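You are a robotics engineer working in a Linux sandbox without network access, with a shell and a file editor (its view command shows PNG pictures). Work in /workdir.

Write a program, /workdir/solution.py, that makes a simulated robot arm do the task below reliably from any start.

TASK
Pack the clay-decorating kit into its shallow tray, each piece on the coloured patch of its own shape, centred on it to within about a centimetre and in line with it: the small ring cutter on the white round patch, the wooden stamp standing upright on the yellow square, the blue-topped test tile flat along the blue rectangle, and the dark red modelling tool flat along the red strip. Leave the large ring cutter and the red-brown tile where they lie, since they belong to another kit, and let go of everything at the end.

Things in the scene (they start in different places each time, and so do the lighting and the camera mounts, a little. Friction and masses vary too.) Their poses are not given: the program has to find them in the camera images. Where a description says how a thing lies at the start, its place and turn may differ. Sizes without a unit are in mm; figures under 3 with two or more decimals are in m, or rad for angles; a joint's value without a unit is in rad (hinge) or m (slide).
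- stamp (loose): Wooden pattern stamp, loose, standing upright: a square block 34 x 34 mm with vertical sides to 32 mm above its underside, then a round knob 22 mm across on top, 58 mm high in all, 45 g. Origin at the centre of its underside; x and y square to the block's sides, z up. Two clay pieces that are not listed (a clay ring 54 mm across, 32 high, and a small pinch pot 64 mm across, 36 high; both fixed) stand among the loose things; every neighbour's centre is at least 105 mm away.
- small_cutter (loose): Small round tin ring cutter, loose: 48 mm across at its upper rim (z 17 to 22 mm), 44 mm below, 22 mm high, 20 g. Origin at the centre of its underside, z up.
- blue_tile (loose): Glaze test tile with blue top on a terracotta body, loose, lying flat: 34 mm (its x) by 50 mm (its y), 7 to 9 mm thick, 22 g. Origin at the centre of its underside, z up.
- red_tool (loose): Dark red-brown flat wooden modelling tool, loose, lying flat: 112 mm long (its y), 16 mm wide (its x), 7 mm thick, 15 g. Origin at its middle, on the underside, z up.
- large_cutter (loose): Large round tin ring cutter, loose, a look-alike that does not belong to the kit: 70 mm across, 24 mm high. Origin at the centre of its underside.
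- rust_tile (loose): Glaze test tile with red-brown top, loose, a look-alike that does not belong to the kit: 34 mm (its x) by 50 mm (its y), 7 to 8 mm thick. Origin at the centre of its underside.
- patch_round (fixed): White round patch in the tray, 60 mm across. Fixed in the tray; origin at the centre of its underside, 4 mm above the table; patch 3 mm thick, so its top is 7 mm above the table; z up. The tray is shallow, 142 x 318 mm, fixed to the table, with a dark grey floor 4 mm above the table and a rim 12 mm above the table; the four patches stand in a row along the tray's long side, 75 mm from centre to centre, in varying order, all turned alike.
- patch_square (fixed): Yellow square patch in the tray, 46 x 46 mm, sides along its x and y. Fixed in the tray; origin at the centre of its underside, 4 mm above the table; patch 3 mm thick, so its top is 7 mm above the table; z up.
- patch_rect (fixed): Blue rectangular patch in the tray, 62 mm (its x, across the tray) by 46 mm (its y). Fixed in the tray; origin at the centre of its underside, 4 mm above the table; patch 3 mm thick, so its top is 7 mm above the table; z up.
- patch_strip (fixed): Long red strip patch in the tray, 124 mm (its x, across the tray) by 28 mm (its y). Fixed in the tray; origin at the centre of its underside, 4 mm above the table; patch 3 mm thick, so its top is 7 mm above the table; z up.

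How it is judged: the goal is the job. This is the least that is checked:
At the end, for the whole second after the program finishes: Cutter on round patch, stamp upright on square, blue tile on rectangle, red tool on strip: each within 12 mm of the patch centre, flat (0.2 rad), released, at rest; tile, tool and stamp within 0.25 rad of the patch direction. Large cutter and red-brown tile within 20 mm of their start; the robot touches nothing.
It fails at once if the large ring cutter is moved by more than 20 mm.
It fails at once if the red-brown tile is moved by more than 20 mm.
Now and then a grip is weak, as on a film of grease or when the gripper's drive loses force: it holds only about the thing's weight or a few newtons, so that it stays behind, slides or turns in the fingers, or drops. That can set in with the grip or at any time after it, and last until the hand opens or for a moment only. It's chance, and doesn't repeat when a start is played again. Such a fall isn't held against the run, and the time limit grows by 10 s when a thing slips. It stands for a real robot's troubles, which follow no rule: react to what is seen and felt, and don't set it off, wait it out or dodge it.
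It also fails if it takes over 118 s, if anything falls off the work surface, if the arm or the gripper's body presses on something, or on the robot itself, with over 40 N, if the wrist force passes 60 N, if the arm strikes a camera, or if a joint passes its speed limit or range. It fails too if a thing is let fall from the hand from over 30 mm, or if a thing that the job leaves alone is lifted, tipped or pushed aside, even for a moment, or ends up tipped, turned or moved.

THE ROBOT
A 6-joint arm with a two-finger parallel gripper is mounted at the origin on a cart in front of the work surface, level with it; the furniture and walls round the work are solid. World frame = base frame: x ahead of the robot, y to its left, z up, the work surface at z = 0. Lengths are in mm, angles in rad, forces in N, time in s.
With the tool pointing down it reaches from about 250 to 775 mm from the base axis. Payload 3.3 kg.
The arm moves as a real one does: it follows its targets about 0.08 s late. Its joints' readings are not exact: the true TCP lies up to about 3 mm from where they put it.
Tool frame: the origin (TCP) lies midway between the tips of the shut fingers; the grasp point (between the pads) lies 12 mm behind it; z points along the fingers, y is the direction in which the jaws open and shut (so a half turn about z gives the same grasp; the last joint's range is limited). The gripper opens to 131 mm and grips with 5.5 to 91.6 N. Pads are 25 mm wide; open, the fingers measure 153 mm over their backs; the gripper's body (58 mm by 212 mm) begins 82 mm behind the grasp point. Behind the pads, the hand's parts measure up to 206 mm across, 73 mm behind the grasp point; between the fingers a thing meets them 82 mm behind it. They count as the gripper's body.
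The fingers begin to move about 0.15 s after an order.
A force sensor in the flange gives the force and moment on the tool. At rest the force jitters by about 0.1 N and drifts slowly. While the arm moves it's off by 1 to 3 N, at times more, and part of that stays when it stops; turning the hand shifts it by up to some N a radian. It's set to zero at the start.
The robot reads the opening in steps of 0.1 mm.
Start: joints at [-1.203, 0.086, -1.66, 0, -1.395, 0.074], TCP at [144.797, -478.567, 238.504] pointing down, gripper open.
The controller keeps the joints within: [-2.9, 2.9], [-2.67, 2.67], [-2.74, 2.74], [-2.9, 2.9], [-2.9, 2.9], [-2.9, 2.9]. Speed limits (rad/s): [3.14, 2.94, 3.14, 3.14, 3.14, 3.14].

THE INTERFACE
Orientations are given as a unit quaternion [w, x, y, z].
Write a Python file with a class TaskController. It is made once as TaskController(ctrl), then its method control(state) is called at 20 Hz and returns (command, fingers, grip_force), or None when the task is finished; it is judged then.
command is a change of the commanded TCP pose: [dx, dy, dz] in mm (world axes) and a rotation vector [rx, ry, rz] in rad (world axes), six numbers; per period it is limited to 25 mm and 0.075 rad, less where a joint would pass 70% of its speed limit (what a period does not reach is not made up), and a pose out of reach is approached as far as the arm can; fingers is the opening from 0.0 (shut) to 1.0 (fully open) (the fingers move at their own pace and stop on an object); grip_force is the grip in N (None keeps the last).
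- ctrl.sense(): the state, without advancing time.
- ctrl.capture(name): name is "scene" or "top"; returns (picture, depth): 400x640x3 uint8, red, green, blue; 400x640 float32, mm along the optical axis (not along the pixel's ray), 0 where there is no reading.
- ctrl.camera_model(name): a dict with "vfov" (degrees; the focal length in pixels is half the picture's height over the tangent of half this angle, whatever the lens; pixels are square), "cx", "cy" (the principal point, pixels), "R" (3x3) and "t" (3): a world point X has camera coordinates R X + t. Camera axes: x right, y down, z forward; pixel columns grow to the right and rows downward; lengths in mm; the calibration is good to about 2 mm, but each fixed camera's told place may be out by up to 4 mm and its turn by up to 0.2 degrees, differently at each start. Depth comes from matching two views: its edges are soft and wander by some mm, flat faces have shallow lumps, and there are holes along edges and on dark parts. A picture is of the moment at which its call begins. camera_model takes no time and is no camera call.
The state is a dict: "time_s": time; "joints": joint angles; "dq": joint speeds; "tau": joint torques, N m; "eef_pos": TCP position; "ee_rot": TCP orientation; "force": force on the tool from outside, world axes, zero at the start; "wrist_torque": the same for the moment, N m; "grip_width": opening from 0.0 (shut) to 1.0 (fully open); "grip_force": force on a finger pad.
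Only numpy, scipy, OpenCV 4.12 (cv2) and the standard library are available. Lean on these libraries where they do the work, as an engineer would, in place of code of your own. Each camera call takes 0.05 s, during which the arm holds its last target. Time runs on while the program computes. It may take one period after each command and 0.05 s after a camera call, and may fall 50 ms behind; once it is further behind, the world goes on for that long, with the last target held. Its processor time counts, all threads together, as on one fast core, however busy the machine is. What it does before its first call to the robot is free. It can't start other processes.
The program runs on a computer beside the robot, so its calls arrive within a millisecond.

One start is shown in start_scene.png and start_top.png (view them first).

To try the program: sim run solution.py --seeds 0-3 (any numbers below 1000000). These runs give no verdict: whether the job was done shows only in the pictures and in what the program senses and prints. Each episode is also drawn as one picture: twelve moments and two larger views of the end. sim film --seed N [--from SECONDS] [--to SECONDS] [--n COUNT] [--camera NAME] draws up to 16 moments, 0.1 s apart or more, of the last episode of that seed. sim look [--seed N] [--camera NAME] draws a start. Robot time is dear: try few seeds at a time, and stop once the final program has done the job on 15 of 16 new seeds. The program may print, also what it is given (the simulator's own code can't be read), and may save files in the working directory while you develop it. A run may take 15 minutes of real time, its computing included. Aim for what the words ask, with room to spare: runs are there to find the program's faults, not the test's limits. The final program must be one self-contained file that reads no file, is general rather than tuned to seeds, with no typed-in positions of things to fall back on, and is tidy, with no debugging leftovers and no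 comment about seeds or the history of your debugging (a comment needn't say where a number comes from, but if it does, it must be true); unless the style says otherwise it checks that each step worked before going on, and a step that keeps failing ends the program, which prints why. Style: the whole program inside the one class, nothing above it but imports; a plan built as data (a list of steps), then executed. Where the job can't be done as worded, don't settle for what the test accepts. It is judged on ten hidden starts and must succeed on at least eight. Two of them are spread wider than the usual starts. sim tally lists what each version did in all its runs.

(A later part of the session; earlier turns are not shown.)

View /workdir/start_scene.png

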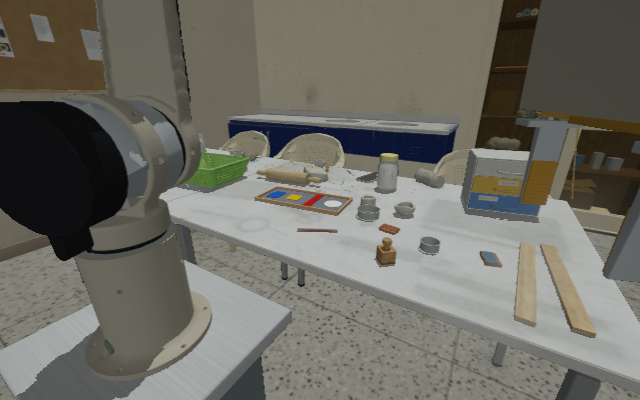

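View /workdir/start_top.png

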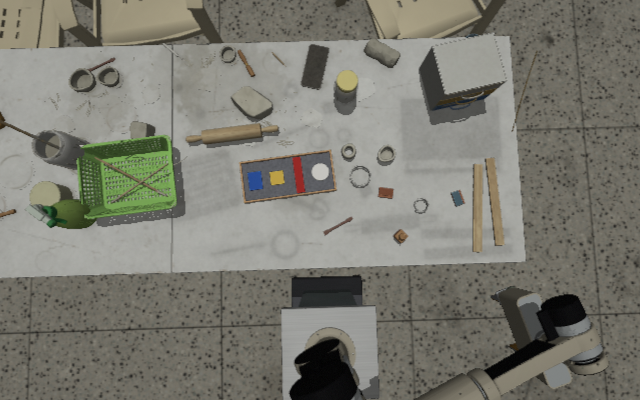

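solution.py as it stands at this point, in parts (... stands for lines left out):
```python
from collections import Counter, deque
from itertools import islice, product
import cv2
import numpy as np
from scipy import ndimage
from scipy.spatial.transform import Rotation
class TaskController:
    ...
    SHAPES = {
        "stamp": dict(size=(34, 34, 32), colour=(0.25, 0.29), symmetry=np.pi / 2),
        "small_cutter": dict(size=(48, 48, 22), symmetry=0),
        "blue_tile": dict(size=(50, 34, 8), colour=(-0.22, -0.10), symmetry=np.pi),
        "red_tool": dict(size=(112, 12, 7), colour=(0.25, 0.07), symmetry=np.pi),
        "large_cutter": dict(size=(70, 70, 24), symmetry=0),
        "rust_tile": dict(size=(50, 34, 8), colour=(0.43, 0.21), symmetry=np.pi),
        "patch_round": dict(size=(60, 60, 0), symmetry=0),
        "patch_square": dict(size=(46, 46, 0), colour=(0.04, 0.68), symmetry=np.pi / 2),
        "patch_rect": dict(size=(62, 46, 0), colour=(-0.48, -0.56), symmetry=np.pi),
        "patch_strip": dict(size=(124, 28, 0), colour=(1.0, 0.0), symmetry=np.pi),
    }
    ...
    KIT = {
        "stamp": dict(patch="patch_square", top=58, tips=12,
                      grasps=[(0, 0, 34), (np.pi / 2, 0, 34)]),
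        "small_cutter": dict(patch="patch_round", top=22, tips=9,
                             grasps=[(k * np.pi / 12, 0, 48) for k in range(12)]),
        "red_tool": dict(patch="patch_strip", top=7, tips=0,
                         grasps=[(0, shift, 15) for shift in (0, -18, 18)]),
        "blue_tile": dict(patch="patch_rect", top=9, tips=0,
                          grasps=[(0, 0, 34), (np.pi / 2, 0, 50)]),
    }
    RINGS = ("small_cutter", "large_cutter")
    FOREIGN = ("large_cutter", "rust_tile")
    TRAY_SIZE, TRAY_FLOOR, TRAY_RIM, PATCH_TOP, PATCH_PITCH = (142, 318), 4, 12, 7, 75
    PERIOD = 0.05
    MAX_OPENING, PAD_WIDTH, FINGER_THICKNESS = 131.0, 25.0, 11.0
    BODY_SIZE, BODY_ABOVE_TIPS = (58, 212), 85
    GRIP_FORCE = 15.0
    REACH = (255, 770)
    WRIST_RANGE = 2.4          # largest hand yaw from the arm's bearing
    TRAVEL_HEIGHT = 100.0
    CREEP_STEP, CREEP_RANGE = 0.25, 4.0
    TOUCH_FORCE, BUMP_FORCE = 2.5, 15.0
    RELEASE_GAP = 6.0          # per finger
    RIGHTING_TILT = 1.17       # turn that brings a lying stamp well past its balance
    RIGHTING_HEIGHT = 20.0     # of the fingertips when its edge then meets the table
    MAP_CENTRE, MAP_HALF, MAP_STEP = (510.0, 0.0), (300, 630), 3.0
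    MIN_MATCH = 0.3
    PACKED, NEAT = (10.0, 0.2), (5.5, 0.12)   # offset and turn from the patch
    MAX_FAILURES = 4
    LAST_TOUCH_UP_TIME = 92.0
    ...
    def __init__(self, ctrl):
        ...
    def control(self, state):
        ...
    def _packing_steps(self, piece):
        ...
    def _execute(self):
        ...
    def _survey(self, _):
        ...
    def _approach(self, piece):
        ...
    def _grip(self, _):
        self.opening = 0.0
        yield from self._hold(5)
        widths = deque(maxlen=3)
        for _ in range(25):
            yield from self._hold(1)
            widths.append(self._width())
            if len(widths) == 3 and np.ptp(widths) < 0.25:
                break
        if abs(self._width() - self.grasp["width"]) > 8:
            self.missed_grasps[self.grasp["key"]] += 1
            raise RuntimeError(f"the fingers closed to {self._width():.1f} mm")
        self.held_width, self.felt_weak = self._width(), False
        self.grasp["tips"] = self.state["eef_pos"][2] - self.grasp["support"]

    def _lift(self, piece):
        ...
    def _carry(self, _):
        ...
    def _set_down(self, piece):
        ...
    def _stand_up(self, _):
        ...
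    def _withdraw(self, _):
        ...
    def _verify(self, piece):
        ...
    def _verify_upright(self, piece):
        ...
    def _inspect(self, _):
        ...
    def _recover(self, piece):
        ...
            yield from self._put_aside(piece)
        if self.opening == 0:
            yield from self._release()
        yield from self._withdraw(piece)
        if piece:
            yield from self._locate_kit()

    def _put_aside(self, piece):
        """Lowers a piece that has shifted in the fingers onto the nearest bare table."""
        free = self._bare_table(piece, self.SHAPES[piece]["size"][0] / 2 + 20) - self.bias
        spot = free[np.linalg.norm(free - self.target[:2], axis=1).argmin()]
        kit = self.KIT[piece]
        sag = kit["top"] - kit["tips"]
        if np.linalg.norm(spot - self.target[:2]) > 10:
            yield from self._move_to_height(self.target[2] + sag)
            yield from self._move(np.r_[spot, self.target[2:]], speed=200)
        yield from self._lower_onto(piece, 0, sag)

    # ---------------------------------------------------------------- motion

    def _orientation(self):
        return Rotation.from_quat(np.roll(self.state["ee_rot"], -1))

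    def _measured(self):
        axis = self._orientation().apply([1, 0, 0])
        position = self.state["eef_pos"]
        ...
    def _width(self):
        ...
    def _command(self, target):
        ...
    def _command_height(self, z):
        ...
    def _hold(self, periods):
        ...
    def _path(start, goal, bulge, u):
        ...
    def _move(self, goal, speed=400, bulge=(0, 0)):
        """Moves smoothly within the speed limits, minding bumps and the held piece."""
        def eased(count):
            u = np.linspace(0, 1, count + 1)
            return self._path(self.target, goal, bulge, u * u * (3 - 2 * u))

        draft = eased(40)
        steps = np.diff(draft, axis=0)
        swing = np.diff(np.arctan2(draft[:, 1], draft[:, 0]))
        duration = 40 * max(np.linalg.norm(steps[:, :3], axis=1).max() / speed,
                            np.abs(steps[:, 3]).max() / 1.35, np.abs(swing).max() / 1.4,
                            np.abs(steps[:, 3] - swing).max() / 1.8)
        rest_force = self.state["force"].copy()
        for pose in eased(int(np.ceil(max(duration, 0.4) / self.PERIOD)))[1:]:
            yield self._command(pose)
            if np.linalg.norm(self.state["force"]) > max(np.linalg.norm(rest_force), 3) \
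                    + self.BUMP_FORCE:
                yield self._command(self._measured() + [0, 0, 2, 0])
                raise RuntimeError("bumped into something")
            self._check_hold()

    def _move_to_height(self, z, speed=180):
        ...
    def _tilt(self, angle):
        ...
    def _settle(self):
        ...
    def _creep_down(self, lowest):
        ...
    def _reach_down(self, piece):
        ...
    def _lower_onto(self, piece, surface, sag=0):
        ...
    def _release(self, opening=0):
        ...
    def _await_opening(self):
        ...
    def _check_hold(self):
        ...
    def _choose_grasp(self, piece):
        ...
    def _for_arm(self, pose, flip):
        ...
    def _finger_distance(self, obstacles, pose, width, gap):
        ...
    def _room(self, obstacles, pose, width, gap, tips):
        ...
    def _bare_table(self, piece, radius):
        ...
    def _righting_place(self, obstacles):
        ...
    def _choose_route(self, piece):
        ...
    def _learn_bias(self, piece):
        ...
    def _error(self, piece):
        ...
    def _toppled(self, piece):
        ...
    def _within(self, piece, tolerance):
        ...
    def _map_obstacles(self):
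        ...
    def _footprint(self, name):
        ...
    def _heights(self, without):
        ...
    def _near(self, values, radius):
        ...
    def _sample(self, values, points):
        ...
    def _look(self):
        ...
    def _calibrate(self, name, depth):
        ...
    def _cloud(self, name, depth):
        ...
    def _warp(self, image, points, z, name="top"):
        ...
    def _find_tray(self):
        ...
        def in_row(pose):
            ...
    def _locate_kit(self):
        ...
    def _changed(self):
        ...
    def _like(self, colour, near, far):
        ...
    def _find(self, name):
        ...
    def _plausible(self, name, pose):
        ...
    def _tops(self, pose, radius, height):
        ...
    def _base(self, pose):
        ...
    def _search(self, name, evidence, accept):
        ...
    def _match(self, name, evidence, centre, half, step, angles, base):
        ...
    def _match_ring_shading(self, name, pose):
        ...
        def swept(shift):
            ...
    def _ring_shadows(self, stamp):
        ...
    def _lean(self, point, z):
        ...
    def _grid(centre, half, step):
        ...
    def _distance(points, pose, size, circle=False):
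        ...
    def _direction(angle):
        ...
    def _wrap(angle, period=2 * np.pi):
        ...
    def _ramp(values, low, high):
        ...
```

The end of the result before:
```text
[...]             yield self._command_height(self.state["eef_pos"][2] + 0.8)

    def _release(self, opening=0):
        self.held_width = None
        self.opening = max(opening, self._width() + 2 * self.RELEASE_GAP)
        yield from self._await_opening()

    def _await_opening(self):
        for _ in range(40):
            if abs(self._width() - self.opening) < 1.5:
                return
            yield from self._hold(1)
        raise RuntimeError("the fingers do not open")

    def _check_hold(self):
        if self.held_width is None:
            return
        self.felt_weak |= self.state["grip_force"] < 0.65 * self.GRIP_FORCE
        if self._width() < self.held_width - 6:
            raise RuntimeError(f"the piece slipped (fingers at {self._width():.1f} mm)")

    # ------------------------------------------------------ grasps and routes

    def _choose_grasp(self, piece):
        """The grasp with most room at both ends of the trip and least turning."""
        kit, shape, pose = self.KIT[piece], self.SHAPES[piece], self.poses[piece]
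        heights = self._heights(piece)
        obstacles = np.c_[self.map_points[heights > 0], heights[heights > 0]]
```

```bash
cd /workdir; cat > ed.py <<'E'
s=open('solution.py').read()
def rep(a,b):
    global s
    assert s.count(a)==1,a
    s=s.replace(a,b)
a=s.index("    def _put_aside(self");b=s.index("    # ---------------------------------------------------------------- motion")
s=s[:a]+'''    def _put_aside(self, piece):
        """Lowers a piece that has shifted in the fingers: back, or onto bare table."""
        top, radius = self.KIT[piece]["top"], self.SHAPES[piece]["size"][0] / 2 + 20
        here, surface = self.target[:2], self.grasp["support"]
        if np.linalg.norm(here - self.grasp["pick"][:2]) > 5:
            free = self._bare_table(piece, radius) - self.bias
            spot, surface = free[np.linalg.norm(free - here, axis=1).argmin()], 0
            on_way = self._sample(self._near(self._heights(piece), radius),
                                  np.linspace(here, spot, 30) + self.bias)
            yield from self._move_to_height(max(self.target[2], on_way.max() + top + 6))
            yield from self._move(np.r_[spot, self.target[2:]], speed=200)
        yield from self._lower_onto(piece, surface, sag=top - self.grasp["tips"])

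'''+s[b:]
rep('''self.grasp["tips"] = self.state["eef_pos"][2] - self.grasp["support"]''','''self.grasp["tips"] = max(self.state["eef_pos"][2] - self.grasp["support"], 0)''')
rep('''        rest_force = self.state["force"].copy()
''','''        force_limit = max(np.linalg.norm(self.state["force"]), 3) + self.BUMP_FORCE
''')
rep('''> max(np.linalg.norm(rest_force), 3) \\
                    + self.BUMP_FORCE:''','''> force_limit:''')
open('solution.py','w').write(s)
E
python3 ed.py; sed -n '420,$p' solution.py; sim run solution.py --seeds 100-107 | grep -v -e printed -e drawn
```

```text
        heights = self._heights(piece)
        obstacles = np.c_[self.map_points[heights > 0], heights[heights > 0]]
        under = self.tray_heights[self._footprint(piece) < 0]
        support = float(min(under.max(), self.PATCH_TOP) if np.median(under) > 0 else 0)
        if self._toppled(piece):
            goal, symmetry = self._righting_place(obstacles), 2 * np.pi
            grasps = kit["grasps"][:1]
        else:
            goal, symmetry = self.poses[kit["patch"]], shape["symmetry"] or np.pi / 12
            grasps = kit["grasps"]
        at_piece, at_goal = (obstacles[np.linalg.norm(obstacles[:, :2] - p[:2], axis=1) < 150]
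                             for p in (pose, goal))
        options = []
        for turn, shift, width in grasps:
            pick = np.r_[pose[:2] + shift * self._direction(pose[2]), pose[2] + turn]
            rooms = {gap: min(gap, self._room(at_piece, pick, width, gap, support + kit["tips"]))
                     for gap in (13, 11, 9, 7, 5)}
            gap = max(rooms, key=rooms.get)
            key = (piece, turn, shift)
            merit = (rooms[gap] - abs(shift) / 6 - (width - grasps[0][2]) / 8
                     - 5 * self.missed_grasps[key])
            for heading in goal[2] + np.arange(0, 2 * np.pi - 0.01, symmetry):
                place = np.r_[goal[:2] + shift * self._direction(heading), heading + turn]
                room = self._room(at_goal, place, width, self.RELEASE_GAP,
                                  self.PATCH_TOP + kit["tips"])
                for flip in (0, np.pi):
                    start, end = self._for_arm(pick, flip), self._for_arm(place, flip)
                    if start is None or end is None:
                        continue
                    score = (merit + min(room, 6) - abs(end[2] - start[2])
                             - 0.3 * abs(start[2] - self.target[3]))
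                    if self.grasp and not shape["symmetry"]:
                        # Crosswise to the last placement, it shows the rest of the bias.
                        score += 1.5 * abs(np.sin(end[2] - self.grasp["place"][2]))
                    beneath = self._finger_distance(at_piece, pick, width, gap) < 3
                    options.append(dict(
                        score=score, key=key, pick=start, place=end, seen=pose, width=width,
                        opening=width + 2 * gap, support=support, knob_heading=heading,
                        ground=at_piece[beneath, 2].max(initial=support)))
        if not options:
            raise RuntimeError("no grasp lies within the wrist's range")
        best = max(options, key=lambda option: option["score"])
        if best["ground"] > support + self.TRAY_RIM + kit["tips"]:
            raise RuntimeError("no room for the fingers beside the piece")
        if best["opening"] - best["width"] < 20:   # a finger might land on the piece itself
            best["ground"] = max(best["ground"], support + shape["size"][2])
        return best

    def _for_arm(self, pose, flip):
        """A seen hand pose as the arm must be told it; None if the wrist can't turn so."""
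        bearing = np.arctan2(pose[1], pose[0])
        twist = self._wrap(pose[2] + flip - bearing)
        if abs(twist) > self.WRIST_RANGE:
            return None
        return np.r_[pose[:2] - self.bias, bearing + twist]

    def _finger_distance(self, obstacles, pose, width, gap):
        """Distance of obstacles from the area that the fingers sweep in closing."""
        sweep = (self.PAD_WIDTH, gap + self.FINGER_THICKNESS)
        offset = np.r_[self._direction(pose[2] + np.pi / 2) * (width + sweep[1]) / 2, 0]
        return np.minimum(self._distance(obstacles, pose + offset, sweep),
                          self._distance(obstacles, pose - offset, sweep))

    def _room(self, obstacles, pose, width, gap, tips):
        """Sideways clearance of the fingers and body with the fingertips at a height."""
        by_fingers = obstacles[obstacles[:, 2] > tips + 0.5]
        by_body = obstacles[obstacles[:, 2] > tips + self.BODY_ABOVE_TIPS - 3]
        return min(self._finger_distance(by_fingers, pose, width, gap).min(initial=50),
                   self._distance(by_body, pose, self.BODY_SIZE).min(initial=50))

    def _bare_table(self, piece, radius):
        """Map points in easy reach with nothing but that piece within a radius."""
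        taken = self._near(self._heights(piece) + self.keep_off, radius)
        reach = np.linalg.norm(self.map_points, axis=2)
        return self.map_points[(taken == 0) & (reach > self.REACH[0] + 30)
                               & (reach < self.REACH[1] - 50)]

    def _righting_place(self, obstacles):
        """The nearest bare spot, and knob direction, where the tilted hand has room."""
        spots = self._bare_table("stamp", 60)[::12]
        spots = spots[np.abs(np.linalg.norm(spots, axis=1) - 510) < 150]
        spots = spots[np.argsort(np.linalg.norm(spots - self.poses["stamp"][:2], axis=1))]
        for spot, side in product(spots, (np.pi / 2, -np.pi / 2)):
            heading = np.arctan2(spot[1], spot[0]) + side
            offsets = obstacles[:, :2] - spot
            behind = -offsets @ self._direction(heading)
            beside = np.abs(offsets @ self._direction(heading + np.pi / 2))
            underside = (self.RIGHTING_HEIGHT + np.maximum(behind, 90) / np.tan(self.RIGHTING_TILT)
                         - self.BODY_SIZE[0] / 2 / np.sin(self.RIGHTING_TILT))
            if not np.any((behind > 0) & (behind < 550) & (beside < self.BODY_SIZE[1] / 2 + 15)
                          & (obstacles[:, 2] > underside - 10)):
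                return np.r_[spot, heading]
        raise RuntimeError("no room to stand the stamp up")

    def _choose_route(self, piece):
        """A low route that keeps off the table's edge and the other kit's things."""
        radius = max(self.SHAPES[piece]["size"][0] / 2, 34) + 8
        heights = self._near(self._heights(piece), radius)
        hazard = self._near(self.keep_off, radius) + self._near(self.keep_off, radius + 30)
        u = np.linspace(0, 1, 80)
        routes = []
        for bulge in product(np.linspace(-360, 360, 9), repeat=2):
            path = self._path(self.grasp["pick"], self.grasp["place"], bulge, u)[:, :2]
            reach = np.linalg.norm(path, axis=1)
            if any(bulge) and (reach.min() < self.REACH[0] + 30
                               or reach.max() > self.REACH[1] - 50):
                continue
            lengths = np.linalg.norm(np.diff(path, axis=0), axis=1)
            under = self._sample(heights, path + self.bias)
            risk = 3 * self._sample(hazard, path + self.bias) + under / 25
            cost = lengths @ (1 + risk[1:]) + 8 * under.max() + 0.15 * np.abs(bulge).sum()
            routes.append((cost, bulge, under.max()))
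        return min(routes)[1:]

    def _learn_bias(self, piece):
        """Refines the camera-to-arm offset from where a placed piece is seen to lie."""
        grasp = self.grasp
        if self._error(piece)[0] > 15:
            return
        before = grasp["seen"][:2] - grasp["pick"][:2]
        after = self.poses[piece][:2] - grasp["place"][:2]
        pick_axis, place_axis = (self._direction(grasp[end][2]) for end in ("pick", "place"))
        jaw_axis = self._direction(grasp["place"][2] + np.pi / 2)
        self.bias_equations += [
            np.r_[jaw_axis, after @ jaw_axis],
            np.r_[place_axis - pick_axis, after @ place_axis - before @ pick_axis]]
        system = np.vstack([*self.bias_equations, 0.6 * np.eye(2, 3)])
        self.bias = np.linalg.lstsq(system[:, :2], system[:, 2], rcond=None)[0]

    def _error(self, piece):
        pose, patch = self.poses[piece], self.poses[self.KIT[piece]["patch"]]
        if pose is None or self._toppled(piece):
            return np.inf, np.inf
        symmetry = self.SHAPES[piece]["symmetry"]
        turn = self._wrap(pose[2] - patch[2], symmetry) if symmetry else 0.0
        return np.linalg.norm(pose[:2] - patch[:2]), abs(turn)

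    def _toppled(self, piece):
        return piece == "stamp" and self.stamp_lying

    def _within(self, piece, tolerance):
        return all(np.less(self._error(piece), tolerance))

    # ------------------------------------------------------------ obstacle map

    def _map_obstacles(self):
        """Maps the heights of all that stays put, and where nothing should be dropped."""
        points = self.map_points = self._grid(self.MAP_CENTRE, self.MAP_HALF, self.MAP_STEP)
        tray = self._distance(points, self.tray, self.TRAY_SIZE)
        self.tray_heights = np.select([tray < -7, tray < 1], [self.TRAY_FLOOR, self.TRAY_RIM])
        for kit in self.KIT.values():
            patch = self._distance(points, self.poses[kit["patch"]],
                                   self.SHAPES[kit["patch"]]["size"])
            self.tray_heights[patch < 0] = self.PATCH_TOP

        cloud = self.clouds["top"][self.elevation["top"] > 14]
        own_hand = np.linalg.norm(cloud[:, :2] - self.home[:2], axis=1) < 140
        cloud = cloud[~(own_hand & (cloud[:, 2] > 150))]
        cells = np.round((cloud[:, :2] - points[0, 0]) / self.MAP_STEP).astype(int)
        inside = np.all((cells >= 0) & (cells < points.shape[1::-1]), axis=1)
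        heights = np.zeros(points.shape[:2], np.float32)
        np.maximum.at(heights, (cells[inside, 1], cells[inside, 0]), cloud[inside, 2] + 5)
        heights = cv2.morphologyEx(heights, cv2.MORPH_CLOSE, np.ones((3, 3)))
        coloured = ndimage.binary_opening(self._warp(self._changed(), points, 5) > 0.9,
                                          iterations=2)
        heights = np.maximum(heights, 10 * coloured)
        heights[tray < 6] = 0
        for piece in self.KIT:
            heights[self._footprint(piece) < 10] = 0

        off_table = self._warp(self.elevation["top"], points, 0) < -40
        self.keep_off = ndimage.binary_opening(off_table, iterations=2).astype(np.float32)
        for name in self.FOREIGN:
            footprint = self._footprint(name) < 1
            heights[footprint] = self.SHAPES[name]["size"][2]
            self.keep_off[footprint] = 1
        self.fixed_heights = np.maximum(heights, self.tray_heights).astype(np.float32)

    def _footprint(self, name):
        shape = self.SHAPES[name]
        return self._distance(self.map_points, self.poses[name], shape["size"],
                              circle=not shape["symmetry"])

    def _heights(self, without):
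        """The obstacle map with all the kit's pieces but one."""
        heights = self.fixed_heights.copy()
        for piece, kit in self.KIT.items():
            if piece != without and self.poses[piece] is not None:
                footprint = self._footprint(piece) < 1
                heights[footprint] = self.tray_heights[footprint].max() + kit["top"]
        return heights

    def _near(self, values, radius):
        """For each map cell, the largest value within a radius."""
        size = 2 * int(np.ceil(radius / self.MAP_STEP)) + 1
        return cv2.dilate(values, cv2.getStructuringElement(cv2.MORPH_ELLIPSE, (size, size)))

    def _sample(self, values, points):
        cells = (np.reshape(points, (-1, 2)) - self.map_points[0, 0]) / self.MAP_STEP
        return ndimage.map_coordinates(values, cells.T[::-1], order=0,
                                       mode="nearest").squeeze()

    # ------------------------------------------------------------- perception

    def _look(self):
        """Takes averaged pictures, with colours expressed relative to the table's."""
        yield from self._hold(1)
        self.clouds, self.elevation = {}, {}
        # A pixel with no reading counts as hidden from the side, and as table from above.
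        for name, count, unknown in (("scene", 2, 100), ("top", 4, 0)):
            pictures, depths = zip(*(self.ctrl.capture(name) for _ in range(count)))
            readings = np.count_nonzero(depths, axis=0)
            depth = np.sum(depths, axis=0) / np.maximum(readings, 1)
            depth = np.where(readings > 0, depth, cv2.medianBlur(depth.astype("f4"), 5))
            if name not in self.cameras:
                self._calibrate(name, depth)
            self.clouds[name] = self._cloud(name, depth)
            self.elevation[name] = np.where(depth > 0, self.clouds[name][..., 2], unknown)
        self.elevation["top"] = cv2.medianBlur(self.elevation["top"].astype("f4"), 3)
        picture = np.log(np.mean(pictures, axis=0, dtype=np.float32) + 8)
        picture -= np.median(picture[self.cameras["top"]["table"]], axis=0)
        self.lightness = picture.mean(axis=2)
        self.chroma = -np.diff(picture, axis=2)

    def _calibrate(self, name, depth):
        """Corrects the camera's tilt and depth scale so that the table lies at z = 0."""
        model = self.ctrl.camera_model(name)
        rotation = np.array(model["R"])
        camera = self.cameras[name] = dict(
            R=rotation, eye=-rotation.T @ model["t"], scale=1.0,
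            principal=np.array([model["cx"], model["cy"]]),
            focal=depth.shape[0] / 2 / np.tan(np.radians(model["vfov"]) / 2))
        cloud = self._cloud(name, depth)
        offsets = cloud[..., :2] - self.MAP_CENTRE
        camera["table"] = ((depth > 0) & (np.abs(cloud[..., 2]) < 18)
                           & np.all(np.abs(offsets) < self.MAP_HALF, axis=2))
        points = cloud[camera["table"]]
        design = np.c_[points[:, :2] - camera["eye"][:2], np.ones(len(points))]
        inliers = np.ones(len(points), bool)
        for _ in range(6):
            plane = np.linalg.lstsq(design[inliers], points[inliers, 2], rcond=None)[0]
            residual = points[:, 2] - design @ plane
            inliers = np.abs(residual) < 2 * residual[inliers].std() + 0.5
        camera["R"] = rotation @ Rotation.from_rotvec([plane[1], -plane[0], 0]).as_matrix()
        camera["scale"] = camera["eye"][2] / (camera["eye"][2] - plane[2])

    def _cloud(self, name, depth):
        camera = self.cameras[name]
        pixels = np.dstack(np.indices(depth.shape)[::-1])
        rays = np.dstack([(pixels - camera["principal"]) / camera["focal"],
                          np.ones(depth.shape)])
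        return (rays * (depth * camera["scale"])[..., None]) @ camera["R"] + camera["eye"]

    def _warp(self, image, points, z, name="top"):
        """Samples a camera's image at an array of table points raised to height z."""
        camera = self.cameras[name]
        world = np.dstack([points, np.full(points.shape[:2], z)])
        local = (world - camera["eye"]) @ camera["R"].T
        pixels = camera["focal"] * local[..., :2] / local[..., 2:] + camera["principal"]
        return cv2.remap(image.astype("f4"), pixels.astype("f4"), None, cv2.INTER_LINEAR)

    def _find_tray(self):
        """Finds the strip, then the other patches in its row, and fits the tray to them."""
        names = ["patch_strip", "patch_rect", "patch_square", "patch_round"]
        centres, axis = {}, None
< truncated lines 266-282 >
...}")
            if not centres:
                axis = self._direction(pose[2] + np.pi / 2)
            centres[name] = pose[:2]
        names.sort(key=lambda n: centres[n] @ axis)
        seen = np.array([centres[n] for n in names])
        slots = (np.arange(4) - 1.5) * self.PATCH_PITCH
        row, middle = np.polyfit(slots, seen, 1)
        angle = np.arctan2(row[1], row[0])
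        fitted = middle + np.outer(slots, self._direction(angle))
        if np.abs(fitted - seen).max() > 6:
            raise RuntimeError("the patches found do not form the tray's row")
        self.tray = np.r_[middle, angle - np.pi / 2]
        for name, centre in zip(names, fitted):
            self.poses[name] = np.r_[centre, self.tray[2]]
        self.in_tray = self._distance(self.clouds["top"], self.tray, self.TRAY_SIZE) < 6
        self.empty_chroma = self.chroma * self.in_tray[..., None]
        self.empty_lightness = self.lightness * self.in_tray

    def _locate_kit(self):
        yield from self._look()
        for piece in self.KIT:
            self.poses[piece] = self._find(piece)
        stamp = self.poses["stamp"]
        self.stamp_lying = stamp is not None and np.percentile(self._tops(stamp, 17, 32), 93) < 42
        if self.stamp_lying:   # its direction is then that of the knob
            stamp[2] = max(stamp[2] + np.arange(4) * np.pi / 2, key=lambda angle: self._tops(
                stamp + np.r_[31 * self._direction(angle), 0], 7, 25).mean())

    def _changed(self):
        """How surely each pixel's colour is not that of the bare table or empty tray."""
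        return self._ramp(np.linalg.norm(self.chroma - self.empty_chroma, axis=2), 0.08, 0.18)

    def _like(self, colour, near, far):
        return 1 - self._ramp(np.linalg.norm(self.chroma - np.float32(colour), axis=2),
                              near, far)

    def _find(self, name):
        """The pose of a loose thing, or None."""
        shape = self.SHAPES[name]
        rise = self.elevation["top"] - self.in_tray * self.TRAY_FLOOR
        if name not in self.RINGS:
            on_table = cv2.erode((rise > -15).astype("u1"), np.ones((3, 3)))
            hue = self.chroma @ shape["colour"] / np.hypot(*shape["colour"]) / (
                np.linalg.norm(self.chroma, axis=2) + 1e-6)
            evidence = (self._changed() * self._like(shape["colour"], 0.16, 0.3) * on_table
                        * self._ramp(hue, 0.78, 0.9)
                        * (1 - self._ramp(self.lightness, -0.3, -0.15)))
        else:   # a tin ring's thin wall reads as a low ridge in depth
            tall = cv2.dilate((rise > 21).astype("u1"), np.ones((7, 7)))
            evidence = np.clip(rise, -3, 12) * (1 - tall) / 8
        if name == "blue_tile":   # its bare terracotta edge belongs to the outline
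            beside = cv2.dilate(cv2.erode(evidence, np.ones((3, 3))), np.ones((9, 9)))
            evidence = cv2.morphologyEx(np.maximum(evidence, beside * self._changed()),
                                        cv2.MORPH_CLOSE, np.ones((3, 3)))
        return self._search(name, evidence, lambda pose: self._plausible(name, pose))

    def _plausible(self, name, pose):
        """Whether the depth pictures and the other kit allow a thing to be at a pose."""
        if name in self.KIT and any(np.linalg.norm(pose[:2] - self.poses[other][:2]) < 22
                                    for other in self.FOREIGN if other in self.poses):
            return False
        _, width, height = self.SHAPES[name]["size"]
        if name == "stamp":
            return 25 < np.percentile(self._tops(pose, width / 2, height), 93) < 70
        if name not in self.RINGS:
            return np.median(self._tops(pose, width / 2, height)) < 40
        base = self._base(pose)
        top = self._tops(pose, width / 2 + 6, height)
        towards = self.cameras["scene"]["eye"][:2] - pose[:2]
        angles = np.arctan2(towards[1], towards[0]) + np.linspace(-0.8, 0.8, 9)
        wall = pose[:2] + width / 2 * self._direction(angles).T[None]
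        side = self._warp(self.elevation["scene"], wall, base + height * 0.7, "scene") - base
        return np.percentile(top, 80) < 14 and np.percentile(side, 25) > 5

    def _tops(self, pose, radius, height):
        """Heights read from above in a disc, over the surface there."""
        base = self._base(pose)
        disc = self._grid(pose[:2], (radius, radius), 2.0)
        within = np.linalg.norm(disc - pose[:2], axis=2) < radius
        return self._warp(self.elevation["top"], disc, base + height)[within] - base

    def _base(self, pose):
        """Height of the surface that a thing at this pose stands on."""
        on_table = self.tray is not None and self._distance(pose, self.tray, self.TRAY_SIZE) > 0
        return 0 if on_table else self.PATCH_TOP

    def _search(self, name, evidence, accept):
        """Matches an outline coarsely everywhere, then finely at the best places."""
        symmetry = self.SHAPES[name]["symmetry"]
        angles = np.arange(0, symmetry, np.pi / 18) if symmetry else [0.0]
        scores, poses = self._match(name, evidence, self.MAP_CENTRE, self.MAP_HALF,
                                    self.MAP_STEP, angles, self.TRAY_FLOOR)
        reach = np.linalg.norm(poses[..., :2], axis=2)
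        peaks = ((scores == ndimage.maximum_filter(scores, 9)) & (scores > self.MIN_MATCH / 2)
                 & (reach > self.REACH[0]) & (reach < self.REACH[1]))
        ranked = poses[peaks][np.argsort(-scores[peaks])][:40]
        found = []
        for pose in islice(filter(accept, ranked), 3):
            angles = pose[2] + np.linspace(-0.24, 0.24, 17) if symmetry else [0.0]
            fine, fine_poses = self._match(name, evidence, pose[:2], (8, 8), 1.0, angles,
                                           self._base(pose))
            score, pose = fine.max(), fine_poses.reshape(-1, 3)[fine.argmax()]
            if name in self.RINGS:
                likeness, pose = self._match_ring_shading(name, pose)
                score = np.sqrt(max(2 * score, 0)) * max(likeness, 0) ** 2
            found.append((score, pose))
        score, pose = max(found, key=lambda match: match[0], default=(0, None))
        return pose if score > self.MIN_MATCH else None

    def _match(self, name, evidence, centre, half, step, angles, base):
        """Best score and pose per grid point: evidence in the outline less that round it."""
        shape = self.SHAPES[name]
        length, _, height = shape["size"]
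        level = base + height / 2
        lean = self._lean(centre, level)
        margin = step * np.ceil((length * 0.55 + 16) / step)
        image = self._warp(evidence, self._grid(centre, np.add(half, margin), step), level)
        local = self._grid((0, 0), (margin, margin), step)
        scores = []
        for angle in angles:
            slices = np.array([
                self._distance(local, np.r_[lean * z, angle], shape["size"],
                               circle=not shape["symmetry"])
                for z in np.linspace(-height / 2, height / 2, 1 + height // 7)])
            if name in self.RINGS:
                slices = np.abs(slices + 2) - 5
            distance = slices.min(axis=0)
            inside = np.clip(0.5 - distance / step, 0, 1)
            around = np.clip(0.5 - (distance - 8) / step, 0, 1) - inside
            kernel = inside / inside.sum() - around / around.sum()
            scores.append(cv2.matchTemplate(image, kernel.astype("f4"), cv2.TM_CCORR))
        best_angles = np.asarray(angles)[np.argmax(scores, axis=0)]
        return np.max(scores, axis=0), np.dstack([self._grid(centre, half, step), best_angles])

    def _match_ring_shading(self, name, pose):
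        """Refines a ring's place from its dark wall and its shadow."""
        diameter, _, height = self.SHAPES[name]["size"]
        base = self._base(pose)
        margin, play = diameter // 2 + 10, 9
        local = self._grid((0, 0), (margin, margin), 1.0)
        darkness = cv2.morphologyEx(self.lightness - self.empty_lightness,
                                    cv2.MORPH_BLACKHAT, np.ones((11, 11)))
        darkness = self._warp(np.minimum(darkness, 0.6),
                              self._grid(pose[:2], (margin + play,) * 2, 1.0), base)

        def swept(shift):
            distances = np.array([np.linalg.norm(local - share * shift, axis=2)
                                  for share in np.linspace(0, 1, 4)]) - (diameter / 2 - 2)
            outside = np.maximum(distances.min(axis=0), -distances.max(axis=0))
            return np.clip(0.8 - outside / 3, 0, 1).astype("f4")

        wall = swept(self._lean(pose[:2], base + height) * height)
        scores = np.max([
            cv2.matchTemplate(darkness, np.maximum(wall, swept(shadow)), cv2.TM_CCOEFF_NORMED)
            for shadow in self.ring_shadows], axis=0)
        _, score, _, cell = cv2.minMaxLoc(scores)
        return score, np.r_[pose[:2] + cell - play, 0.0]

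    def _ring_shadows(self, stamp):
        """The shadows that a ring may cast, judging by the shade round the stamp."""
        points = self._grid(stamp[:2], (50, 50), 2.0)
        bare = 1 - cv2.dilate(self._changed(), np.ones((3, 3)))
        shade = self._warp(bare * self._ramp(-self.lightness, 0.25, 0.45), points, 0)
        offsets = points - stamp[:2]
        x, y = np.tensordot(shade * (np.linalg.norm(offsets, axis=2) < 50), offsets)
        if np.hypot(x, y) < 150:
            return [np.zeros(2), *(5 * self._direction(np.arange(8) * np.pi / 4).T)]
        return [length * self._direction(np.arctan2(y, x) + swing)
                for length in (1, 5, 10, 16, 24) for swing in (-0.7, -0.35, 0, 0.35, 0.7)]

    def _lean(self, point, z):
        """How far a point seems to shift over the table per unit of height."""
        eye = self.cameras["top"]["eye"]
        return (point - eye[:2]) / (eye[2] - z)

    # --------------------------------------------------------------- geometry

    @staticmethod
    def _grid(centre, half, step):
        """Table points about a centre; columns run along x and rows along y."""
        axes = [c + step * np.arange(-round(h / step), round(h / step) + 1)
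                for c, h in zip(centre, half)]
        return np.dstack(np.meshgrid(*axes))

    @staticmethod
    def _distance(points, pose, size, circle=False):
        """Signed distance from points to a rectangle or circle at a pose."""
        dx, dy = points[..., 0] - pose[0], points[..., 1] - pose[1]
        if circle:
            return np.hypot(dx, dy) - size[0] / 2
        cos, sin = np.cos(pose[2]), np.sin(pose[2])
        return np.maximum(np.abs(cos * dx + sin * dy) - size[0] / 2,
                          np.abs(cos * dy - sin * dx) - size[1] / 2)

    @staticmethod
    def _direction(angle):
        return np.array([np.cos(angle), np.sin(angle)])

    @staticmethod
    def _wrap(angle, period=2 * np.pi):
        return (angle + period / 2) % period - period / 2

    @staticmethod
    def _ramp(values, low, high):
        return np.clip((values - low) / (high - low), 0, 1)
seed 100: ran (58.81 s, 2.16 s of it while the program computed)
  peaks (forces smoothed over 0.04 s; joint_speed as a share of its limit): {'wrist_N': 12.41, 'joint_speed': 0.33}
    stamp packed: 0.2 mm, 0.06 rad off its patch
    small_cutter packed: 3.9 mm, 0.00 rad off its patch
    red_tool packed: 2.1 mm, 0.01 rad off its patch
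    blue_tile packed: 0.8 mm, 0.01 rad off its patch
    large_cutter seen 0.0 mm from where it lay
    rust_tile seen 0.0 mm from where it lay
seed 101: ran (59.16 s, 2.21 s of it while the program computed)
  peaks (forces smoothed over 0.04 s; joint_speed as a share of its limit): {'wrist_N': 15.23, 'joint_speed': 0.34}
    stamp packed: 3.3 mm, 0.01 rad off its patch
    small_cutter packed: 3.4 mm, 0.00 rad off its patch
    red_tool packed: 1.7 mm, 0.01 rad off its patch
    blue_tile packed: 1.5 mm, 0.01 rad off its patch
    large_cutter seen 0.0 mm from where it lay
    rust_tile seen 0.0 mm from where it lay
seed 102: ran (66.38 s, 2.58 s of it while the program computed)
  peaks (forces smoothed over 0.04 s; joint_speed as a share of its limit): {'wrist_N': 16.7, 'joint_speed': 0.35}
    stamp packed: 1.2 mm, 0.04 rad off its patch
    small_cutter packed: 2.6 mm, 0.00 rad off its patch
    red_tool packed: 1.0 mm, 0.02 rad off its patch
    blue_tile packed: 0.8 mm, 0.01 rad off its patch
    large_cutter seen 0.0 mm from where it lay
    rust_tile seen 0.0 mm from where it lay
seed 103: ran (57.83 s, 1.97 s of it while the program computed)
  peaks (forces smoothed over 0.04 s; joint_speed as a share of its limit): {'wrist_N': 12.5, 'joint_speed': 0.33}
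    stamp packed: 5.0 mm, 0.05 rad off its patch
    small_cutter packed: 3.4 mm, 0.00 rad off its patch
    red_tool packed: 2.0 mm, 0.02 rad off its patch
    blue_tile packed: 4.8 mm, 0.04 rad off its patch
    large_cutter seen 0.0 mm from where it lay
    rust_tile seen 0.0 mm from where it lay
seed 104: ran (56.28 s, 1.93 s of it while the program computed)
  peaks (forces smoothed over 0.04 s; joint_speed as a share of its limit): {'wrist_N': 16.53, 'joint_speed': 0.33}
    stamp packed: 4.9 mm, 0.07 rad off its patch
    small_cutter packed: 3.5 mm, 0.00 rad off its patch
    red_tool packed: 3.2 mm, 0.01 rad off its patch
    blue_tile packed: 3.0 mm, 0.04 rad off its patch
    large_cutter seen 0.0 mm from where it lay
    rust_tile seen 0.0 mm from where it lay
seed 105: ran (53.18 s, 1.88 s of it while the program computed)
  peaks (forces smoothed over 0.04 s; joint_speed as a share of its limit): {'wrist_N': 16.7, 'joint_speed': 0.49}
    stamp packed: 5.4 mm, 0.03 rad off its patch
    small_cutter packed: 3.5 mm, 0.00 rad off its patch
    red_tool packed: 0.4 mm, 0.00 rad off its patch
    blue_tile packed: 0.9 mm, 0.00 rad off its patch
    large_cutter seen 0.0 mm from where it lay
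    rust_tile seen 0.0 mm from where it lay
seed 106: ran (64.49 s, 2.24 s of it while the program computed)
  peaks (forces smoothed over 0.04 s; joint_speed as a share of its limit): {'wrist_N': 19.23, 'joint_speed': 0.34}
    47.6 s: weak grip on the blue_tile, gripping again
    stamp packed: 3.4 mm, 0.06 rad off its patch
    small_cutter packed: 4.1 mm, 0.00 rad off its patch
    red_tool packed: 1.3 mm, 0.02 rad off its patch
    blue_tile packed: 0.8 mm, 0.02 rad off its patch
    large_cutter seen 0.0 mm from where it lay
    rust_tile seen 0.0 mm from where it lay
seed 107: ran (57.12 s, 2.17 s of it while the program computed)
  peaks (forces smoothed over 0.04 s; joint_speed as a share of its limit): {'wrist_N': 16.18, 'joint_speed': 0.38}
    stamp packed: 3.2 mm, 0.00 rad off its patch
    small_cutter packed: 0.9 mm, 0.00 rad off its patch
    red_tool packed: 1.1 mm, 0.00 rad off its patch
    blue_tile packed: 0.5 mm, 0.03 rad off its patch
    large_cutter seen 0.0 mm from where it lay
    rust_tile seen 0.0 mm from where it lay
8 run
```

```bash
cd /workdir; sim run solution.py --seeds 108-115 | grep -v -e printed -e drawn; python3 - <<'E'
import cv2,glob,numpy as np
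o=[]
for s in range(100,116):
    f=glob.glob('pics/film_*_%d.png'%s)[0]; a=cv2.imread(f)[790:970,130:460]
    a=cv2.resize(a,None,fx=1.75,fy=1.75,interpolation=cv2.INTER_CUBIC);cv2.putText(a,str(s),(5,22),0,.7,(0,0,255),2);o.append(a)
cv2.imwrite('a.png',np.vstack([np.hstack(o[i:i+4]) for i in range(0,16,4)]))
E
sim tally | tail -20
```

View /workdir/a.png

```text
seed 108: ran (59.01 s, 1.86 s of it while the program computed)
  peaks (forces smoothed over 0.04 s; joint_speed as a share of its limit): {'wrist_N': 15.97, 'joint_speed': 0.29}
    stamp packed: 3.3 mm, 0.02 rad off its patch
    small_cutter packed: 4.7 mm, 0.00 rad off its patch
    red_tool packed: 0.7 mm, 0.02 rad off its patch
    blue_tile packed: 2.1 mm, 0.02 rad off its patch
    large_cutter seen 0.0 mm from where it lay
    rust_tile seen 0.0 mm from where it lay
seed 109: ran (59.37 s, 2.02 s of it while the program computed)
  peaks (forces smoothed over 0.04 s; joint_speed as a share of its limit): {'wrist_N': 16.22, 'joint_speed': 0.36}
    stamp packed: 1.1 mm, 0.08 rad off its patch
    small_cutter packed: 5.2 mm, 0.00 rad off its patch
    red_tool packed: 2.1 mm, 0.02 rad off its patch
    blue_tile packed: 2.7 mm, 0.05 rad off its patch
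    large_cutter seen 0.0 mm from where it lay
    rust_tile seen 0.0 mm from where it lay
seed 110: ran (57.08 s, 2.27 s of it while the program computed)
  peaks (forces smoothed over 0.04 s; joint_speed as a share of its limit): {'wrist_N': 15.83, 'joint_speed': 0.29}
    stamp packed: 1.9 mm, 0.00 rad off its patch
    small_cutter packed: 3.1 mm, 0.00 rad off its patch
    red_tool packed: 2.1 mm, 0.03 rad off its patch
    blue_tile packed: 4.3 mm, 0.06 rad off its patch
    large_cutter seen 0.0 mm from where it lay
    rust_tile seen 0.0 mm from where it lay
seed 111: ran (73.28 s, 3.67 s of it while the program computed)
  peaks (forces smoothed over 0.04 s; joint_speed as a share of its limit): {'wrist_N': 15.93, 'joint_speed': 0.35}
    27.1 s: verify small_cutter failed: 11.5 mm and 0.00 rad off its patch
    28.6 s: approach small_cutter failed: the piece is not in view
    30.2 s: approach small_cutter failed: the piece is not in view
    stamp packed: 1.3 mm, 0.01 rad off its patch
    small_cutter packed: 2.7 mm, 0.00 rad off its patch
    red_tool packed: 1.2 mm, 0.01 rad off its patch
    blue_tile packed: 1.4 mm, 0.01 rad off its patch
    large_cutter seen 1.0 mm from where it lay
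    rust_tile seen 0.0 mm from where it lay
seed 112: ran (58.98 s, 1.88 s of it while the program computed)
  peaks (forces smoothed over 0.04 s; joint_speed as a share of its limit): {'wrist_N': 12.88, 'joint_speed': 0.33}
    stamp packed: 4.7 mm, 0.04 rad off its patch
    small_cutter packed: 1.1 mm, 0.00 rad off its patch
    red_tool packed: 4.2 mm, 0.01 rad off its patch
    blue_tile packed: 0.2 mm, 0.01 rad off its patch
    large_cutter seen 0.0 mm from where it lay
    rust_tile seen 0.0 mm from where it lay
seed 113: ran (66.06 s, 2.36 s of it while the program computed)
  peaks (forces smoothed over 0.04 s; joint_speed as a share of its limit): {'wrist_N': 19.97, 'joint_speed': 0.37}
    stamp packed: 3.4 mm, 0.04 rad off its patch
    small_cutter packed: 2.7 mm, 0.00 rad off its patch
    red_tool packed: 0.9 mm, 0.01 rad off its patch
    blue_tile packed: 2.0 mm, 0.01 rad off its patch
    large_cutter seen 0.0 mm from where it lay
    rust_tile seen 0.0 mm from where it lay
seed 114: ran (57.96 s, 2.06 s of it while the program computed)
  peaks (forces smoothed over 0.04 s; joint_speed as a share of its limit): {'wrist_N': 16.6, 'joint_speed': 0.39}
    stamp packed: 4.5 mm, 0.01 rad off its patch
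    small_cutter packed: 1.8 mm, 0.00 rad off its patch
    red_tool packed: 2.6 mm, 0.01 rad off its patch
    blue_tile packed: 3.0 mm, 0.02 rad off its patch
    large_cutter seen 0.0 mm from where it lay
    rust_tile seen 0.0 mm from where it lay
seed 115: ran (74.95 s, 2.9 s of it while the program computed)
  peaks (forces smoothed over 0.04 s; joint_speed as a share of its limit): {'wrist_N': 13.98, 'joint_speed': 0.34}
    58.4 s: approach small_cutter failed: the piece is not in view
    59.2 s: approach small_cutter failed: the piece is not in view
    stamp packed: 4.4 mm, 0.08 rad off its patch
    small_cutter packed: 0.6 mm, 0.00 rad off its patch
    red_tool packed: 1.2 mm, 0.02 rad off its patch
    blue_tile packed: 1.9 mm, 0.02 rad off its patch
    large_cutter seen 0.0 mm from where it lay
    rust_tile seen 0.0 mm from where it lay
8 run
version 1, grab.py: 2 runs, on seeds 0-1; peak wrist force 0 N, highest fall 0 mm, largest shift of a thing to be left alone 0 mm
version 2, grab.py: 10 runs, on seeds 2-11; peak wrist force 0 N, highest fall 0 mm, largest shift of a thing to be left alone 0 mm
version 3, probe.py: 1 runs, on seeds 1; peak wrist force 48 N, highest fall 0 mm, largest shift of a thing to be left alone 0 mm
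version 4, solution.py: 2 runs, on seeds 0-1; peak wrist force 18 N, highest fall 0 mm, largest shift of a thing to be left alone 0 mm
version 5, dev.py: 6 runs, on seeds 6-11; peak wrist force 0 N, highest fall 0 mm, largest shift of a thing to be left alone 0 mm
version 6, dev.py: 6 runs, on seeds 6-11; peak wrist force 18 N, highest fall 0 mm, largest shift of a thing to be left alone 0 mm
version 7, dev.py: 6 runs, on seeds 12-17; peak wrist force 25 N, highest fall 0 mm, largest shift of a thing to be left alone 0 mm
version 8, dev.py: 4 runs, on seeds 12-15; peak wrist force 25 N, highest fall 0 mm, largest shift of a thing to be left alone 0 mm
version 9, dev.py: 4 runs, on seeds 14-17; peak wrist force 23 N, highest fall 0 mm, largest shift of a thing to be left alone 0 mm
version 10, dev.py: 4 runs, on seeds 20-23; peak wrist force 28 N, highest fall 35 mm, largest shift of a thing to be left alone 0 mm
version 11, dev.py: 4 runs, on seeds 20,22-24; peak wrist force 24 N, highest fall 38 mm, largest shift of a thing to be left alone 0 mm
version 12, solution.py as it stands: 16 runs, on seeds 100-115; peak wrist force 20 N, highest fall 0 mm, largest shift of a thing to be left alone 0 mm
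```

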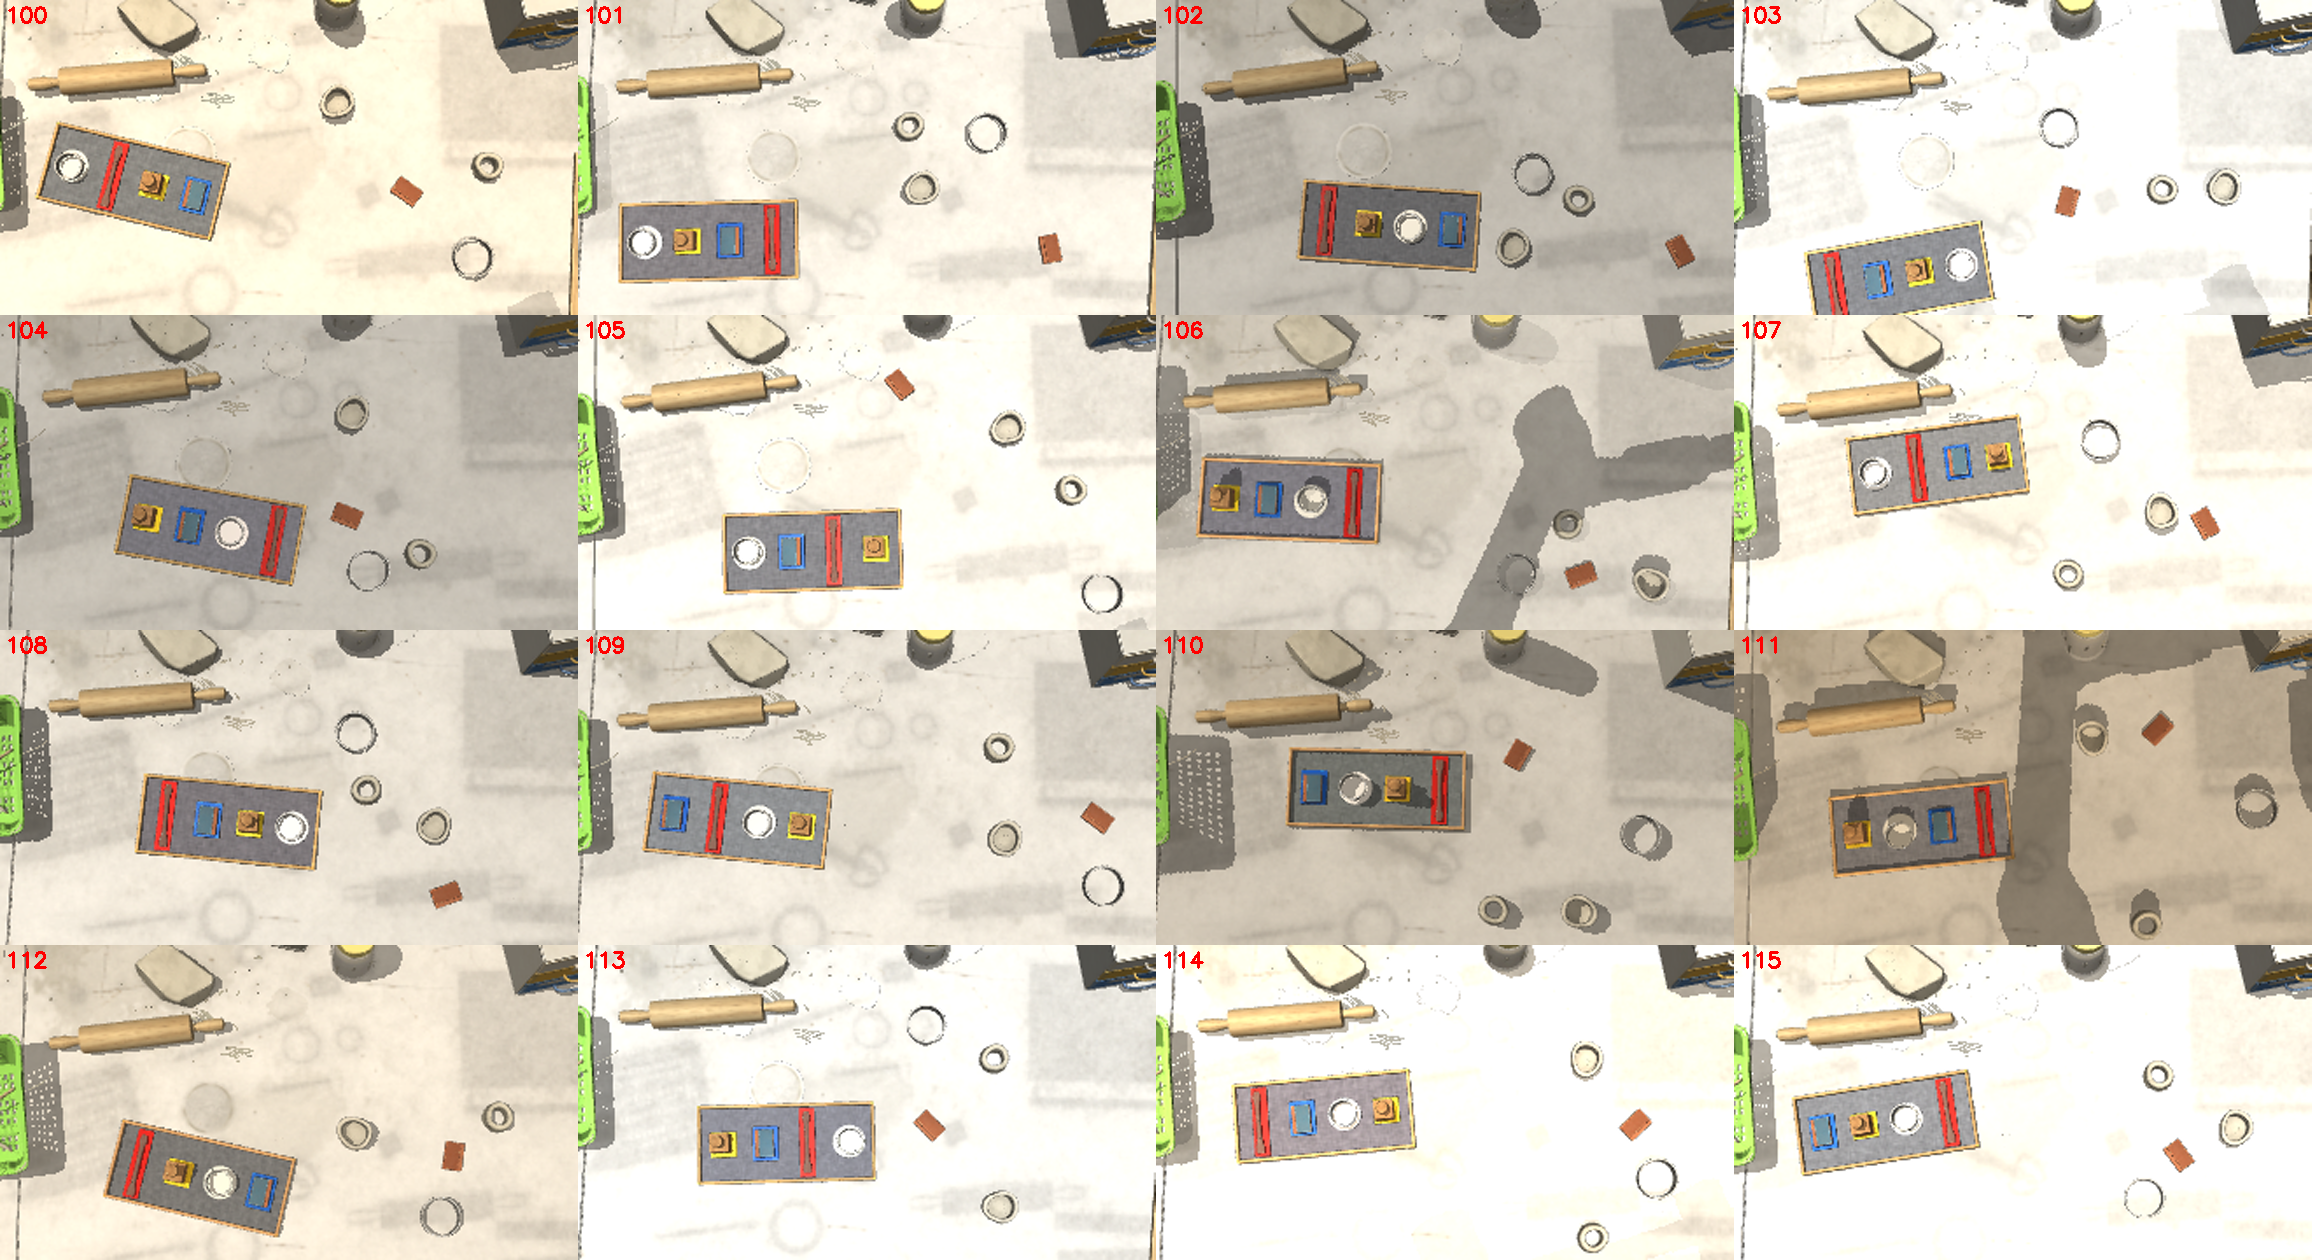

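```bash
cd /workdir; rm -rf logs old drops data __pycache__ v*.py tr*.py ed.py off.py tail.py inj.py dev.py grab.py probe.py a.png b.png; ls; sim tally | tail -1
```

```text
pics
solution.py
start_scene.png
start_top.png
version 12, solution.py as it stands: 16 runs, on seeds 100-115; peak wrist force 20 N, highest fall 0 mm, largest shift of a thing to be left alone 0 mm
```

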